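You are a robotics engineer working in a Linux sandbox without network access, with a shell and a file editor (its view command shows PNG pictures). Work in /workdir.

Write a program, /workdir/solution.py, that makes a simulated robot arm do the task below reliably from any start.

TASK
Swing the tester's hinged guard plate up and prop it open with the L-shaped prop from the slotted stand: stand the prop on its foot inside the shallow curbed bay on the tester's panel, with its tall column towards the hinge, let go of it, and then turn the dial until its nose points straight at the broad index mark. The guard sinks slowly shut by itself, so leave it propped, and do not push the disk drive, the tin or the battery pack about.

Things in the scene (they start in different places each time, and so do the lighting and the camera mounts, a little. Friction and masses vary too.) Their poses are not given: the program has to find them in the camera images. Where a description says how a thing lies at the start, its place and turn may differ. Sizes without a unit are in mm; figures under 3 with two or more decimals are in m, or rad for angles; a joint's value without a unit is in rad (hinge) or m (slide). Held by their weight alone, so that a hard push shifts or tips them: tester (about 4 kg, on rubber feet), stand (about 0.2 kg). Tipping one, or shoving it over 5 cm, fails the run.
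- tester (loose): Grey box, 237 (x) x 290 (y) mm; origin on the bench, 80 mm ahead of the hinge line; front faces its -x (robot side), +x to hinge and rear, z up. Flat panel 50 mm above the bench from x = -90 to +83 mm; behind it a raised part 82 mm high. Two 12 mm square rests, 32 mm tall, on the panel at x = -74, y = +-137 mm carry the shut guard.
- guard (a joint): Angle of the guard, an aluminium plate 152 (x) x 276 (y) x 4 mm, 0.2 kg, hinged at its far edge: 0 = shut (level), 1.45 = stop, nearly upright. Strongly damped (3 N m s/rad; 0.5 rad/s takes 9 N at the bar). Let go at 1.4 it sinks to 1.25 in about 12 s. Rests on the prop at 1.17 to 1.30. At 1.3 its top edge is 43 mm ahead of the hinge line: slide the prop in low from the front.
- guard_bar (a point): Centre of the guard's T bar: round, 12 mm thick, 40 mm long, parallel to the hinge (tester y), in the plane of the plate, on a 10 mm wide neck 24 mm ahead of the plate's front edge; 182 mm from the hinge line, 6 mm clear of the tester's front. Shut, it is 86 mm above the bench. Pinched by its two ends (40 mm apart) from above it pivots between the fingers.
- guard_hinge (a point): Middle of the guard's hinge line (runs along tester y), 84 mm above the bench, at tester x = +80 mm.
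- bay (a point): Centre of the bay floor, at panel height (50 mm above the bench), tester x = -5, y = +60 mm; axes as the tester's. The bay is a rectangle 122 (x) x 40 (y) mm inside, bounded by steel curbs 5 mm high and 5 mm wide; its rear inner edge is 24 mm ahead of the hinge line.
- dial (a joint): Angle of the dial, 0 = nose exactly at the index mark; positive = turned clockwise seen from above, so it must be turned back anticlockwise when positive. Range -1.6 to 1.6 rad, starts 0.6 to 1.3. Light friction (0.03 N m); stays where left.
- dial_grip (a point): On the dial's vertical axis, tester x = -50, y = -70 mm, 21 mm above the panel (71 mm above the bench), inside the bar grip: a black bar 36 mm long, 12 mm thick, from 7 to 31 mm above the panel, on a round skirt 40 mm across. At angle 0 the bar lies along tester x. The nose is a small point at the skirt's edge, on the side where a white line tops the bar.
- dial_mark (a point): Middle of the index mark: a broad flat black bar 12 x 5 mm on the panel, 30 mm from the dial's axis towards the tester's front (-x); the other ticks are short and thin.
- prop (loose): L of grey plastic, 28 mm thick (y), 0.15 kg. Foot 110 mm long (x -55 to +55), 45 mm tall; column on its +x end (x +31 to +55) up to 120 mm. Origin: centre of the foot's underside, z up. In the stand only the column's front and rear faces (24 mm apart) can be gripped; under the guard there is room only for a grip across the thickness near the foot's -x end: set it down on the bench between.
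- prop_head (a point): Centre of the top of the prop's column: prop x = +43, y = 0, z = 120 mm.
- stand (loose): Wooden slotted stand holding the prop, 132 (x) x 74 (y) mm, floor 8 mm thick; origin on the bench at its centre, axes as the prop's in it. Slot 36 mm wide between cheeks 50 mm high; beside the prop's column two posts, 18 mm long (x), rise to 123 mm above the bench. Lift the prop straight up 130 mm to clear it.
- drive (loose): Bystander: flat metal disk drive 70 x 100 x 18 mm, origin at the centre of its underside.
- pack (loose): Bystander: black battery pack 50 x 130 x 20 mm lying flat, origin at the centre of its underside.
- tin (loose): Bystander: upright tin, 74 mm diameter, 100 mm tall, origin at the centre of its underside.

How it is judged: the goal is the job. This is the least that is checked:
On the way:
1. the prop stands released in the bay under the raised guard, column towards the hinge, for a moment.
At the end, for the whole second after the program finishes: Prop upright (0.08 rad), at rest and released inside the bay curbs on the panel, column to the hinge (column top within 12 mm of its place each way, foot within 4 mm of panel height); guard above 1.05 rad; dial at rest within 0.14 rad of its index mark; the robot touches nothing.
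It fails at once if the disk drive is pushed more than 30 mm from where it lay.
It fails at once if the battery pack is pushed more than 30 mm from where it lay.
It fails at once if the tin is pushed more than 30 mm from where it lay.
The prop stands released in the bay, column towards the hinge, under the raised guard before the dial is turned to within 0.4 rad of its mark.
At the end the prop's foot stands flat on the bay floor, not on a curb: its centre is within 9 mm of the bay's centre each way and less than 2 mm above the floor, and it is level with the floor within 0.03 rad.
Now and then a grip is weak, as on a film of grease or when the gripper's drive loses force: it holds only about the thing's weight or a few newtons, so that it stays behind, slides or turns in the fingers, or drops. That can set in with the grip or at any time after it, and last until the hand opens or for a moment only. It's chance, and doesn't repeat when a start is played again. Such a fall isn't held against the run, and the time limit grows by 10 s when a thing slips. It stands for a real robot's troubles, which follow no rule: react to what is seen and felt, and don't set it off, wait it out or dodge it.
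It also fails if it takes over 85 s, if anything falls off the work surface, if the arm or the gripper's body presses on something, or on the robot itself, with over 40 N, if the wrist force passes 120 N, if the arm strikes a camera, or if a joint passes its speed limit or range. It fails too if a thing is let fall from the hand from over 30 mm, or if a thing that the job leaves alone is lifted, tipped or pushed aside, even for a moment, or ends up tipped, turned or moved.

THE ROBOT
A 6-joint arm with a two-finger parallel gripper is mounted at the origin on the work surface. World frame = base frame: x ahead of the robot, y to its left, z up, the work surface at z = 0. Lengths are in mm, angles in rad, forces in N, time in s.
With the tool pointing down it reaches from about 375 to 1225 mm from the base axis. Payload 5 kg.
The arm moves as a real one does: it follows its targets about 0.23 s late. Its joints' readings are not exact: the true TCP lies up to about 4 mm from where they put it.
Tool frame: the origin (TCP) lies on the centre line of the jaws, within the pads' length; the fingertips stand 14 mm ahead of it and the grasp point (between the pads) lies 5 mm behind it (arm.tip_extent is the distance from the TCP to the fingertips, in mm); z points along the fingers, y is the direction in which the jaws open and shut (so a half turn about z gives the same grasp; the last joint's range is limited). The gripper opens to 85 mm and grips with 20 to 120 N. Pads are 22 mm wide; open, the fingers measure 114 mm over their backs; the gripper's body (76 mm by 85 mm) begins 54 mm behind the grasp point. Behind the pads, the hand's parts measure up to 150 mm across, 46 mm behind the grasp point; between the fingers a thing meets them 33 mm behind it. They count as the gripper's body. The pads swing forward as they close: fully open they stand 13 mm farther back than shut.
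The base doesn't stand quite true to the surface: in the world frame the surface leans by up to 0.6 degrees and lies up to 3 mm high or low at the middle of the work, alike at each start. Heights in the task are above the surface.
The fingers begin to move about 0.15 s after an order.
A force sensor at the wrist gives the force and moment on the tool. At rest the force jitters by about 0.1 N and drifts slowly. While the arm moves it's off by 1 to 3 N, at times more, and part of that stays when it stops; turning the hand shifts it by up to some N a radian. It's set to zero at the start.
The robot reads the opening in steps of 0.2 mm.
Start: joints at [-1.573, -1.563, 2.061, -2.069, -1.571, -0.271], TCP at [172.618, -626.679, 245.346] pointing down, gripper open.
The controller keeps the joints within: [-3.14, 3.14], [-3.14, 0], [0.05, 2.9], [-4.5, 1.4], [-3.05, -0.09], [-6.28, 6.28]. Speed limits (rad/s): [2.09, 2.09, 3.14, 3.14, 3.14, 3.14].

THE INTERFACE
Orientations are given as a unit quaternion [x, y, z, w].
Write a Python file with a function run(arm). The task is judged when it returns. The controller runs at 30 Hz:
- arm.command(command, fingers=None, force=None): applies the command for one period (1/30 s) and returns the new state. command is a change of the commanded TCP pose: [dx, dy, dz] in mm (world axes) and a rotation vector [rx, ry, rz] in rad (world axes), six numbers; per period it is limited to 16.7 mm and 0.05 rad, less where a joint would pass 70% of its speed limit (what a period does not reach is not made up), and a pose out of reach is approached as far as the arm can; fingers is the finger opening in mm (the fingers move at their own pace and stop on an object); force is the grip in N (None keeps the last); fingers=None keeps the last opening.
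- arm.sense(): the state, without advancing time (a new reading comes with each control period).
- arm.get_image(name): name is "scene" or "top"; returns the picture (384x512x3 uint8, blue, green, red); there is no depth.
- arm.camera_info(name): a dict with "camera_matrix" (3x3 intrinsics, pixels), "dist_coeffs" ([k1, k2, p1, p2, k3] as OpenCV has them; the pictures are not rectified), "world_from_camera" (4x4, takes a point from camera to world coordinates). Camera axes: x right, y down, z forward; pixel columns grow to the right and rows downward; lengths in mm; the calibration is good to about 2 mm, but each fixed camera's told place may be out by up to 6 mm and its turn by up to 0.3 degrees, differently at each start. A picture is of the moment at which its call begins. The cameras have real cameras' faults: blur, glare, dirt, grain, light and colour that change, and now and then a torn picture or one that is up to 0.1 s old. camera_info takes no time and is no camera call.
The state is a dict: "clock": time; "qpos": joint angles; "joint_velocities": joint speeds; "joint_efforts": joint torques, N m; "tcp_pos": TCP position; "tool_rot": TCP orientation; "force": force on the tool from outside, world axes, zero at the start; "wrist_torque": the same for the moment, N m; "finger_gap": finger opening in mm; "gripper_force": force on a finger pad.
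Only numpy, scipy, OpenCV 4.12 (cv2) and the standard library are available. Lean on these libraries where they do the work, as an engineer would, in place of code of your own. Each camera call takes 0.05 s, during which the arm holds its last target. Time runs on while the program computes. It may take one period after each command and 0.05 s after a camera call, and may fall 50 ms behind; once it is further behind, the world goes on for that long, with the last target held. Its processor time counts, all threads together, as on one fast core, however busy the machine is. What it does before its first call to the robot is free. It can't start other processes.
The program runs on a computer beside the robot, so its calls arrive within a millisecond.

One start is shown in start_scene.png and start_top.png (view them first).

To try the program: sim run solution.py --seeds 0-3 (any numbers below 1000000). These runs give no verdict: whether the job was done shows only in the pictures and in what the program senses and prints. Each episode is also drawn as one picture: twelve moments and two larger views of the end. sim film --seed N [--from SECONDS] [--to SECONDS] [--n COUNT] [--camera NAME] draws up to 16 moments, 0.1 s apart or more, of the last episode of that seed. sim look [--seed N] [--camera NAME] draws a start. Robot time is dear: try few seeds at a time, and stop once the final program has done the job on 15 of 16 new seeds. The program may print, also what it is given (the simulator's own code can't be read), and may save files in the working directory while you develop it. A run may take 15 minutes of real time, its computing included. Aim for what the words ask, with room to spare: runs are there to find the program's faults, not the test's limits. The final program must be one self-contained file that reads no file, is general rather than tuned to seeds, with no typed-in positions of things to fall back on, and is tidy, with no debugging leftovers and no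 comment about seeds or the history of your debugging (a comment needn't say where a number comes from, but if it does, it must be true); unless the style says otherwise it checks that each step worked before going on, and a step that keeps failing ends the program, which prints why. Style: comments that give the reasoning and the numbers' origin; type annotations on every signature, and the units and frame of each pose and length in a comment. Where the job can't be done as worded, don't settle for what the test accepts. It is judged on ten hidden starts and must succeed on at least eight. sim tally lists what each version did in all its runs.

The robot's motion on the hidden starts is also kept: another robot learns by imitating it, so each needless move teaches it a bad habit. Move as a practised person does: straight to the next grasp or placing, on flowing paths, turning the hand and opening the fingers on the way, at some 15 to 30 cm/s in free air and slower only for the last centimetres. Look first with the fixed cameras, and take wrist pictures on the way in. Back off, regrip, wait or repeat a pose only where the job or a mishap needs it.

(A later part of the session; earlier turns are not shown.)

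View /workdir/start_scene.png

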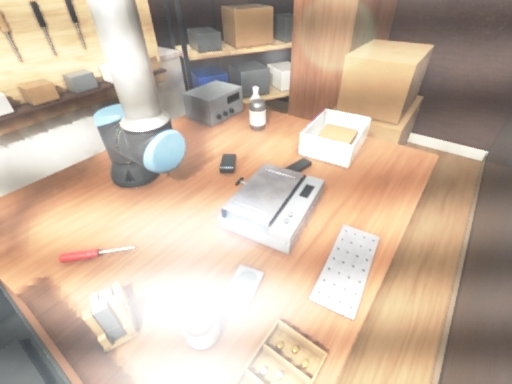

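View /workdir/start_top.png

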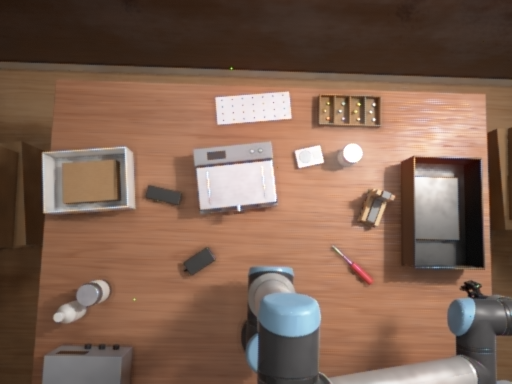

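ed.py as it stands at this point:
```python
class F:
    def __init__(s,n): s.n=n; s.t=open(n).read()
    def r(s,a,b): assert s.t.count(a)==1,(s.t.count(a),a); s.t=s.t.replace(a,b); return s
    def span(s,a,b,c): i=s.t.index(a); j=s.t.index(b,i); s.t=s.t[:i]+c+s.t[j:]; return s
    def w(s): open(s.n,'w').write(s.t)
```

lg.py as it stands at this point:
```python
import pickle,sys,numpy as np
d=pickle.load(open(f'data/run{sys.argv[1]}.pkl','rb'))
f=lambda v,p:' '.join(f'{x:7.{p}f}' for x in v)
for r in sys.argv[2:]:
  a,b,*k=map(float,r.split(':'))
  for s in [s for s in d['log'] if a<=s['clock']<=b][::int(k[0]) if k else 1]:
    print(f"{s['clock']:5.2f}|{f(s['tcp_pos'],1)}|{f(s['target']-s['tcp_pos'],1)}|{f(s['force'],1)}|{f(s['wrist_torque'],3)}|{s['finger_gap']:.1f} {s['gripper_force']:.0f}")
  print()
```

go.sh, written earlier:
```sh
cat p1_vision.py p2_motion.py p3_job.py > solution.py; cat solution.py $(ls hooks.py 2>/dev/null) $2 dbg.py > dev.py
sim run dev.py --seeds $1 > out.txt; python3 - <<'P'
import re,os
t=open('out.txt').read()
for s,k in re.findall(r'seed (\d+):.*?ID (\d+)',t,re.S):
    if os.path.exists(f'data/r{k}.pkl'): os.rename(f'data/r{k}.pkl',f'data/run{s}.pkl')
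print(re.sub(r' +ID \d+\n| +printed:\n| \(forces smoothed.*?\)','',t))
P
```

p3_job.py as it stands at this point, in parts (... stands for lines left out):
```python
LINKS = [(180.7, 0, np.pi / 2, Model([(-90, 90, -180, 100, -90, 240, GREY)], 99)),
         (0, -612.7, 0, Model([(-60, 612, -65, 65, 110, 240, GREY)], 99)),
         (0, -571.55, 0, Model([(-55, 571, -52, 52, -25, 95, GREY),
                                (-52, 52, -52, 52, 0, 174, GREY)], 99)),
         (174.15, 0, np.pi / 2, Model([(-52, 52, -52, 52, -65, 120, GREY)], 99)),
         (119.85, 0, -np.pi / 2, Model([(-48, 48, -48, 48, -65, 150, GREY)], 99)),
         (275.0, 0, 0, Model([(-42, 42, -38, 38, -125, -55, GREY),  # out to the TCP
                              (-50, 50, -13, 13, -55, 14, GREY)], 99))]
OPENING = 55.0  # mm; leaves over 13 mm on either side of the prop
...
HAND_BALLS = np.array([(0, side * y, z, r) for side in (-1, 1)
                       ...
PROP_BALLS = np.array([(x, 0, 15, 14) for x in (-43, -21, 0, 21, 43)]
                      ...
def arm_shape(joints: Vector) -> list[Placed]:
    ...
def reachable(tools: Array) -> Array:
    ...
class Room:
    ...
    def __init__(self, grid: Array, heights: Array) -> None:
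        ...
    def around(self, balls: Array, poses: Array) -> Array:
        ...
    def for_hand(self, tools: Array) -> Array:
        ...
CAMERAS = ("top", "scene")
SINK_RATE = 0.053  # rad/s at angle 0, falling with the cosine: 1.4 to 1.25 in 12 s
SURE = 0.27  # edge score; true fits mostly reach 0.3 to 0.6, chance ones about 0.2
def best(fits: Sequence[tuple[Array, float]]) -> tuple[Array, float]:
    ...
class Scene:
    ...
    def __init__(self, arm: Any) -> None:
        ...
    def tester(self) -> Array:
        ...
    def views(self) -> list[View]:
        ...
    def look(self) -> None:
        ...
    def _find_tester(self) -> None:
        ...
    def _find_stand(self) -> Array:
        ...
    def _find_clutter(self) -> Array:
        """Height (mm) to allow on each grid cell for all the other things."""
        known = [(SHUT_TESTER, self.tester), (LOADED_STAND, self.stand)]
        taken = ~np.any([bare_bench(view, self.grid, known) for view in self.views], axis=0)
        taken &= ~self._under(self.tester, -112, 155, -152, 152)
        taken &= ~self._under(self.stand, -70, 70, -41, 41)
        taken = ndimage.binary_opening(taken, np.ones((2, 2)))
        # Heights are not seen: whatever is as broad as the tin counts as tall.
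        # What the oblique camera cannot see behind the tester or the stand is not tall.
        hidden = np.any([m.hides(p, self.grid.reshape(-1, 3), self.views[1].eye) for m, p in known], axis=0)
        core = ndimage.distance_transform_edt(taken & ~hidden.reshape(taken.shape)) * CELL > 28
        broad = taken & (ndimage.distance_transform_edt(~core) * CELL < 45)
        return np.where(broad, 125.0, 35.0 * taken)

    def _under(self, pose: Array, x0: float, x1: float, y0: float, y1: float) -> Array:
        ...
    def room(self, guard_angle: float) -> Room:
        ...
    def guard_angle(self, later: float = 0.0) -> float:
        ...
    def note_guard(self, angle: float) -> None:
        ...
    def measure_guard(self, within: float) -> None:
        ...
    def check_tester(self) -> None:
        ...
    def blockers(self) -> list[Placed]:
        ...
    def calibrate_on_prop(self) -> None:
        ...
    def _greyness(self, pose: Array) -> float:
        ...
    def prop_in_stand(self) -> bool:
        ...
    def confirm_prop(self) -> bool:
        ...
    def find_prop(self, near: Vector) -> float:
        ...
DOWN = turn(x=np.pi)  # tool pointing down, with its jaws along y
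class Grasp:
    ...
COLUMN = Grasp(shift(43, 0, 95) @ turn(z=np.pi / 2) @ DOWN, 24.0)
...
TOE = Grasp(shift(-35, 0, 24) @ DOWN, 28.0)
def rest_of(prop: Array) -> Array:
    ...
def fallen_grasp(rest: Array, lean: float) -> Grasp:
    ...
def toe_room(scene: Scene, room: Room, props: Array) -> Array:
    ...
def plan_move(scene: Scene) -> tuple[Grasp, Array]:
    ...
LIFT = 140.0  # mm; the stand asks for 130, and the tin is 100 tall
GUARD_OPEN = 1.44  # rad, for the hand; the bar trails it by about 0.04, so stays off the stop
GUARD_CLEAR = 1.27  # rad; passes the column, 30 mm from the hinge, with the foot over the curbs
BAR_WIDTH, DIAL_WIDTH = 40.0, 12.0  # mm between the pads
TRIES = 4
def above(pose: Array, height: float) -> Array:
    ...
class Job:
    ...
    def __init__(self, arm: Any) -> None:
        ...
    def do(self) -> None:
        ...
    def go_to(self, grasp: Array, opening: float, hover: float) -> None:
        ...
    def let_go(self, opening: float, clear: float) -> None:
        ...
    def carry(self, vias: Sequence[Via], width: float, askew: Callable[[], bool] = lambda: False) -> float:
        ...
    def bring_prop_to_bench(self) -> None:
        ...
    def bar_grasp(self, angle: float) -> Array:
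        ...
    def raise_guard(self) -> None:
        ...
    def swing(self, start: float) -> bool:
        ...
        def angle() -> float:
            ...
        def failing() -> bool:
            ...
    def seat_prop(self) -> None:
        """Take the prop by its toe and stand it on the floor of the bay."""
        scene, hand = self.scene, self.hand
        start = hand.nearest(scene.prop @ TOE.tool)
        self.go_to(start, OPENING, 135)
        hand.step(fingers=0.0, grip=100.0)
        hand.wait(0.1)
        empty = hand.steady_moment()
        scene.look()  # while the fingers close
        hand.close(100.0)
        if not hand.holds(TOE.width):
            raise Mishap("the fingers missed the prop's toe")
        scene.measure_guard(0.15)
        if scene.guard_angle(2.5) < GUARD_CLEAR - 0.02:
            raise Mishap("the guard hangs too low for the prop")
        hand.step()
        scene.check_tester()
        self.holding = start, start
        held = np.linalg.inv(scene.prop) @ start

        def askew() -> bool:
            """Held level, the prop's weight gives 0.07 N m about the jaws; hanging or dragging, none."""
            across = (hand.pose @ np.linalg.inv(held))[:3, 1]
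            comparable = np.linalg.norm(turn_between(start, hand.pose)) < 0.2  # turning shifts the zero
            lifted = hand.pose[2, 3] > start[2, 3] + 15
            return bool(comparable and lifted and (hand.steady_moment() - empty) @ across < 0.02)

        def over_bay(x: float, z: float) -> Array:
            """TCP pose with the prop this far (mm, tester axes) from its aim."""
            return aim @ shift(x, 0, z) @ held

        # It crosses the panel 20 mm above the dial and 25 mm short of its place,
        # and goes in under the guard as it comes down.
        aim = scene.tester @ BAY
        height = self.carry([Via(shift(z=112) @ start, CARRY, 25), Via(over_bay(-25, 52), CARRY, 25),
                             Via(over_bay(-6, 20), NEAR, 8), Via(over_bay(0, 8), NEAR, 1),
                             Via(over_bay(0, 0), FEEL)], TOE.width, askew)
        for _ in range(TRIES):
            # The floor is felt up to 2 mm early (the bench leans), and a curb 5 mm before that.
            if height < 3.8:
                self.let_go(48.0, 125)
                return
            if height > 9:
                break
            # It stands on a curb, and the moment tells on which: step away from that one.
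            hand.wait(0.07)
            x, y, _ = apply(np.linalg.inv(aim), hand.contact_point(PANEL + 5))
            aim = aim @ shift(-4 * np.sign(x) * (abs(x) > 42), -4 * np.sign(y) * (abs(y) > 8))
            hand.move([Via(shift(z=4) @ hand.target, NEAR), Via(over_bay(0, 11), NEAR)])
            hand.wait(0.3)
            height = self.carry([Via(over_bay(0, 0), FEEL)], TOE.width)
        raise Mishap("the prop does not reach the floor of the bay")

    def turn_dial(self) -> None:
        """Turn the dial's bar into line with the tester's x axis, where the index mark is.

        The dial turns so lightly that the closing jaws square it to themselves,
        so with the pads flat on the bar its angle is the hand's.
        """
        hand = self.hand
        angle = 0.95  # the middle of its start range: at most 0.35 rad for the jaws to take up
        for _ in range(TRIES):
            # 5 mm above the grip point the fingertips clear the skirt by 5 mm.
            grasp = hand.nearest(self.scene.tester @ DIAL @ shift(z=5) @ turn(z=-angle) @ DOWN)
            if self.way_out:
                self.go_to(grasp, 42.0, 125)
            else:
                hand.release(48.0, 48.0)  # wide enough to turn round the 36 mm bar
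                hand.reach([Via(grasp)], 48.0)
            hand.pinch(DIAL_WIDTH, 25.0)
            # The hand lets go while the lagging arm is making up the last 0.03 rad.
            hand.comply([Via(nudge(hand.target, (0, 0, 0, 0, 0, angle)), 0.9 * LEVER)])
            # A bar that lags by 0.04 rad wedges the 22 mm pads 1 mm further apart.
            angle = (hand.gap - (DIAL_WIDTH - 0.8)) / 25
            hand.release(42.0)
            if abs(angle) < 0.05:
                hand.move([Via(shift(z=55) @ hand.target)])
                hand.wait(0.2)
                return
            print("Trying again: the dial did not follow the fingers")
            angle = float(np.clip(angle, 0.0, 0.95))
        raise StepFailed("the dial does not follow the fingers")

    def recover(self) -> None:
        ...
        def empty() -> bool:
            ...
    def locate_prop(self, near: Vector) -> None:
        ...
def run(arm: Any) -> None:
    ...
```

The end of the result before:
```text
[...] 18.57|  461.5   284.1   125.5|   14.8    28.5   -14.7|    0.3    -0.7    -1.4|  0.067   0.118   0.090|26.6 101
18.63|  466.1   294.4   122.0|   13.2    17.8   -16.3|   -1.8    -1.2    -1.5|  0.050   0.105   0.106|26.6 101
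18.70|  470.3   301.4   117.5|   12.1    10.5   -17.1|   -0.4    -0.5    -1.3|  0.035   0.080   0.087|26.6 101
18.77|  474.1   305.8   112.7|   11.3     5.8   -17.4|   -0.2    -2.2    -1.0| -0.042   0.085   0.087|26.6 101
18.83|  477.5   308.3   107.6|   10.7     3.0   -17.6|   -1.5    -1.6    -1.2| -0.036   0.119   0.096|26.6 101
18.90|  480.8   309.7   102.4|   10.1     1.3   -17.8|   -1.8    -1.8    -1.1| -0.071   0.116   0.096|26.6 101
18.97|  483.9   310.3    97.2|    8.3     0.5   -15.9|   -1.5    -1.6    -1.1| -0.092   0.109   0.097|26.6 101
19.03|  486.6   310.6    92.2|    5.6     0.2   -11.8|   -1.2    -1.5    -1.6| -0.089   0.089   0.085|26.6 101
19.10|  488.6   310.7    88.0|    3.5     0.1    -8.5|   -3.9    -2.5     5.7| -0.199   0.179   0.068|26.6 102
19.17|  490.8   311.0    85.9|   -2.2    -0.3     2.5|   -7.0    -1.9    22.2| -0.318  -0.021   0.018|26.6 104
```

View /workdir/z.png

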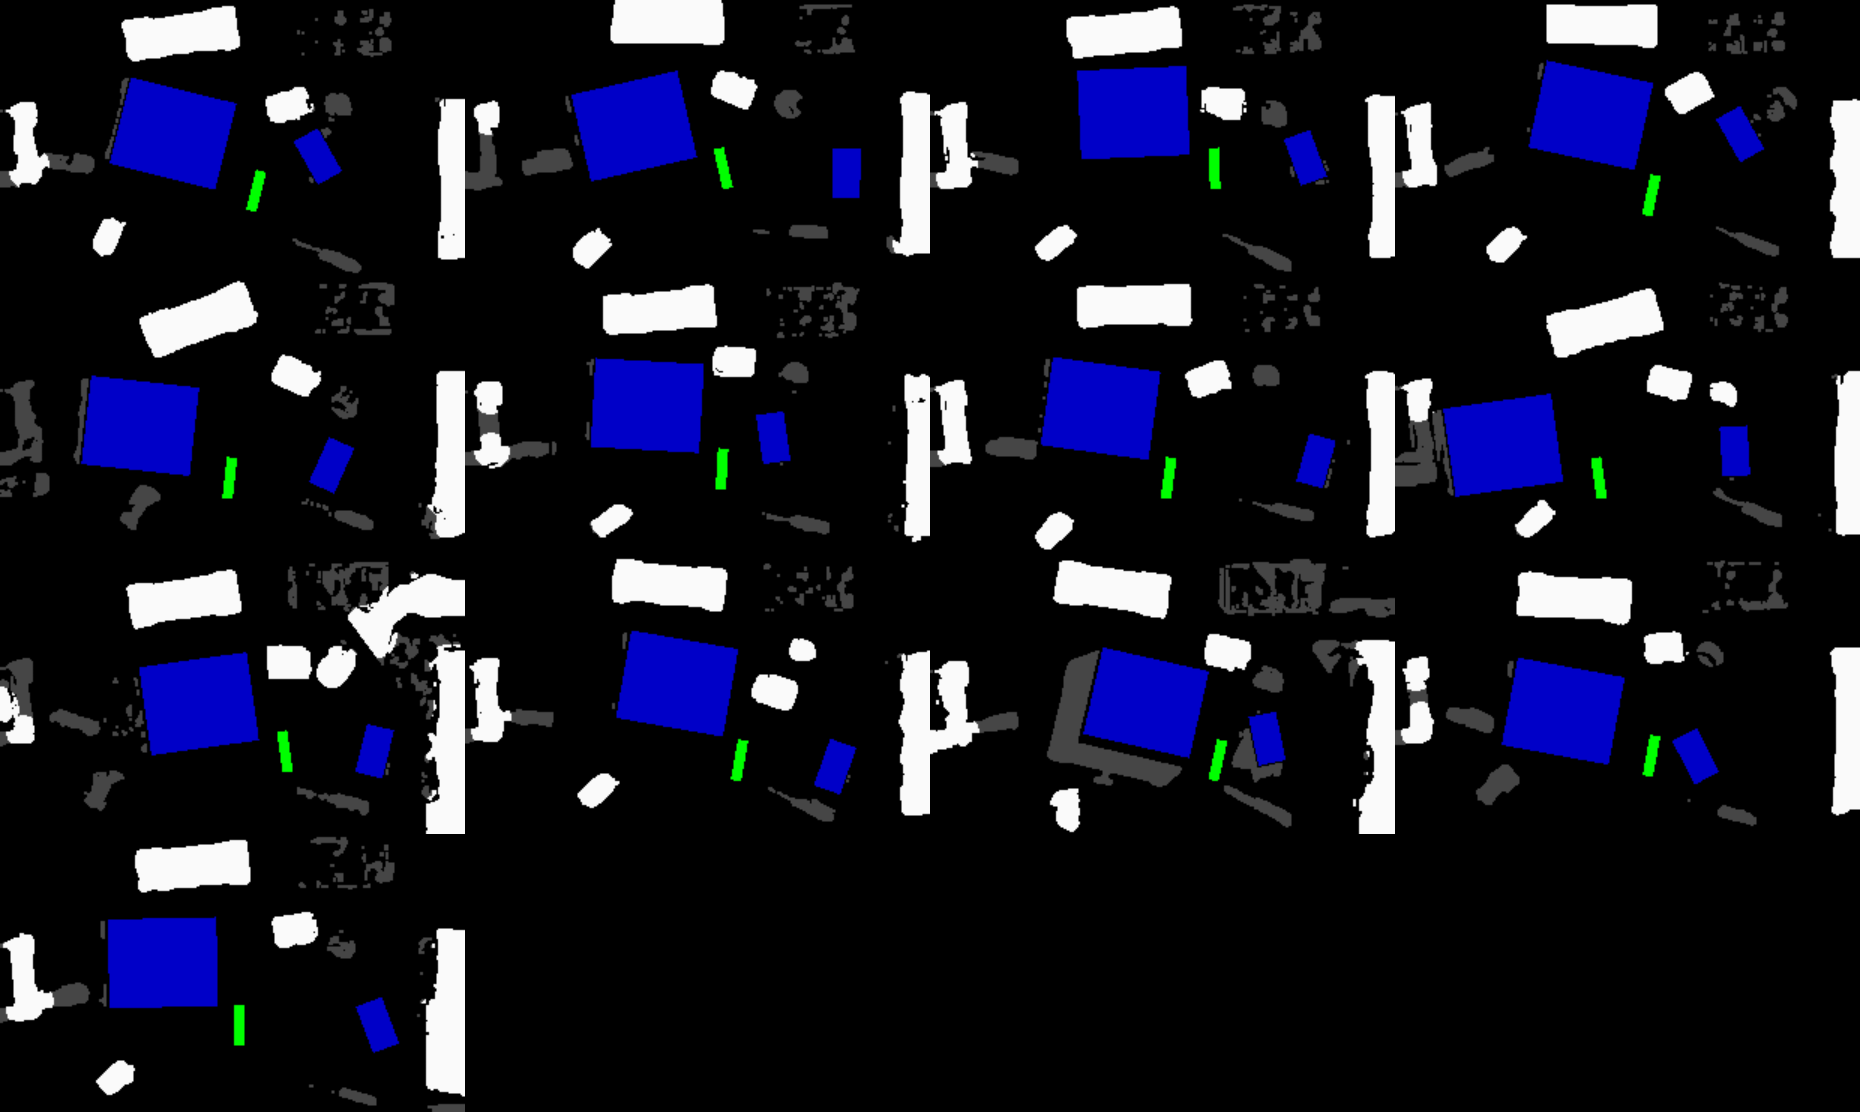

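```bash
cd /workdir; python3 - <<'E'
from ed import F
f=F('p3_job.py')
f.span("        core = ndimage.dist","        return np.where(broad",'''        solid = ndimage.binary_closing(taken & ~hidden.reshape(taken.shape), iterations=3)
        core = ndimage.distance_transform_edt(solid) * CELL > 22
        broad = ndimage.distance_transform_edt(~core) * CELL < 28
''')
f.r("TRIES = 4\n",'''TRIES = 4
# Measured against the dial's axis as the hand feels it, the fits put the tester 1.5 mm too near.
FIT_BIAS = shift(x=1.5)  # tester frame
''').r("aim = scene.tester @ BAY","aim = scene.tester @ FIT_BIAS @ BAY").r("self.scene.tester @ DIAL @","self.scene.tester @ FIT_BIAS @ DIAL @").w()
E
echo "{0:('c',1,1.5),2:('c',1,1.9),4:('c',2,0.75),7:('c',2,1.3),10:('s',1,1.2),13:('c',1,0.95)}" > inj.txt; bash go.sh 0,2,4,7,10,13 inj.py
```

```text
seed 0: ran (17.26 s, 1.16 s of it while the program computed)
  peaks: {'wrist_N': 23.86, 'joint_speed': 0.3}
    INJECT [ 516. -140.  245.]
    Trying again: the prop slipped from the fingers
    8.7 measure_guard 0.00
    9.2 find_prop 0.37 (509.3,28.0,64.0 yaw2.898 up[0. 1. 0.])
    12.8 felt_tester 1.6
    Stopped: there is no room to grip the prop as it lies, or none to set it down
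seed 2: ran (39.01 s, 1.27 s of it while the program computed)
  peaks: {'wrist_N': 21.11, 'joint_speed': 0.28}
    INJECT [ 504. -148.  244.]
    Trying again: the prop slipped from the fingers
    8.8 measure_guard 0.00
    9.3 find_prop 0.48 (482.0,-64.5,14.0 yaw-0.103 up[0. 1. 0.])
    18.2 carry h=-4.2 at [482.  28.]
    23.4 felt_tester 1.0
    29.0 measure_guard 1.33
    32.1 carry h=2.0 at [579. 295.]
seed 4: ran (35.25 s, 0.72 s of it while the program computed)
  peaks: {'wrist_N': 38.92, 'joint_speed': 0.28}
    7.4 carry h=0.7 at [481. -75.]
    10.5 saw_felt cam1 [-4.4 -3.4]
    11.3 felt_tester 1.4
    16.8 measure_guard 1.35
    INJECT [407. -57. 105.]
    Trying again: the prop slipped from the fingers
    21.7 felt_tester 0.0
    25.4 measure_guard 1.40
    28.3 carry h=2.4 at [588. 168.]
seed 7: ran (63.29 s, 1.49 s of it while the program computed)
  peaks: {'wrist_N': 40.67, 'joint_speed': 0.29}
    7.2 carry h=1.5 at [457. -24.]
    10.3 saw_felt cam1 [-2.1 -4.3]
    11.1 felt_tester 1.1
    16.6 measure_guard 1.33
    INJECT [433.  79. 132.]
    Trying again: the prop slipped from the fingers
    21.3 measure_guard 1.28
    21.8 find_prop 0.31 (496.7,149.5,64.0 yaw-0.469 up[ 0. -1.  0.])
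    24.5 felt_tester -0.7
    30.5 carry h=0.0 at [353. 182.]
    41.0 carry h=-4.9 at [468. 281.]
    Trying again: the guard's bar slipped
    48.1 measure_guard 1.23
    50.0 felt_tester -0.4
    53.8 measure_guard 1.36
    56.3 carry h=1.0 at [543. 231.]
seed 10: ran (29.47 s, 0.7 s of it while the program computed)
  peaks: {'wrist_N': 24.6, 'joint_speed': 0.31}
    6.6 carry h=1.3 at [ 445. -122.]
    9.6 saw_felt cam1 [-0.6 -0.7]
    10.4 felt_tester -1.2
    INJECT [509.  70. 183.]
    Trying again: the guard's bar slipped
    12.3 measure_guard 0.62
    14.1 felt_tester -0.4
    19.6 measure_guard 1.38
    22.6 carry h=2.0 at [553. 123.]
seed 13: ran (46.4 s, 1.3 s of it while the program computed)
  peaks: {'wrist_N': 39.69, 'joint_speed': 0.45}
    INJECT [ 479. -369.  229.]
    Trying again: the prop slipped from the fingers
    7.7 measure_guard 0.00
    8.2 find_prop 0.46 (326.7,-305.0,14.0 yaw3.023 up[ 0. -1.  0.])
    15.5 carry h=2.3 at [374. -27.]
    25.7 carry h=-0.9 at [458. -14.]
    31.0 felt_tester -1.2
    36.5 measure_guard 1.36
    39.5 carry h=1.8 at [536. 242.]
seed 0 drawn, picture: /workdir/pics/film_39_0.png
seed 2 drawn, picture: /workdir/pics/film_39_2.png
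seed 4 drawn, picture: /workdir/pics/film_39_4.png
seed 7 drawn, picture: /workdir/pics/film_39_7.png
seed 10 drawn, picture: /workdir/pics/film_39_10.png
seed 13 drawn, picture: /workdir/pics/film_39_13.png
6 run
```

```bash
cd /workdir; sim film --seed 7 --from 20 --to 52 --n 16; python3 lg.py 7 46:48:4
```

View /workdir/pics/film_39_0.png

View /workdir/pics/film_39_7.png

View /workdir/pics/film_39_13.png

```text
picture: /workdir/pics/part_0_7.png
46.02|  575.7   166.4   272.1|    0.3    -0.5   -21.8|   -1.6     2.0     1.4|  0.032   0.039   0.034|67.9 0
46.15|  575.9   166.1   259.5|    0.1    -0.2   -10.4|   -1.6     1.3    -0.3|  0.034   0.037   0.027|67.9 0
46.28|  575.9   165.9   252.8|   -0.5     0.0    -4.1|   -2.1     0.4    -0.8|  0.030   0.038   0.023|67.9 0
46.42|  575.3   166.0   250.0|   -8.6     1.2    -5.7|   -1.6     0.7     0.4|  0.021  -0.017   0.027|67.9 0
46.55|  570.9   166.6   246.9|   -7.6     1.0    -4.4|   -1.6     1.3    -0.7|  0.035   0.032   0.019|67.9 0
46.68|  566.4   167.2   244.2|   -3.1     0.4    -1.7|   -2.3     0.6    -0.4|  0.033   0.067   0.022|66.7 0
46.82|  564.4   167.5   243.1|   -1.1     0.1    -0.6|   -2.1     1.1    -0.3|  0.036   0.046   0.026|56.8 0
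46.95|  563.7   167.6   242.7|   -0.4     0.0    -0.2|   -2.2     0.8    -0.4|  0.028   0.040   0.028|46.6 0
47.08|  563.5   167.6   242.6|   -0.1     0.0    -0.1|   -2.1     1.0    -0.4|  0.034   0.039   0.030|36.7 0
47.22|  563.4   167.6   242.5|   -0.0     0.0    -0.0|   -2.1     0.9    -0.4|  0.035   0.031   0.026|19.6 0
47.35|  563.4   167.6   242.5|   -0.0    -0.0    -0.0|   -2.1     0.9    -0.2|  0.026   0.040   0.021|0.6 0
47.48|  563.3   167.6   242.5|   -0.0    -0.0     0.0|   -2.0     0.9    -0.3|  0.027   0.039   0.021|0.0 0
47.62|  563.3   167.6   242.5|    0.0    -0.0     0.0|   -2.1     1.1    -0.2|  0.036   0.043   0.027|0.0 0
```

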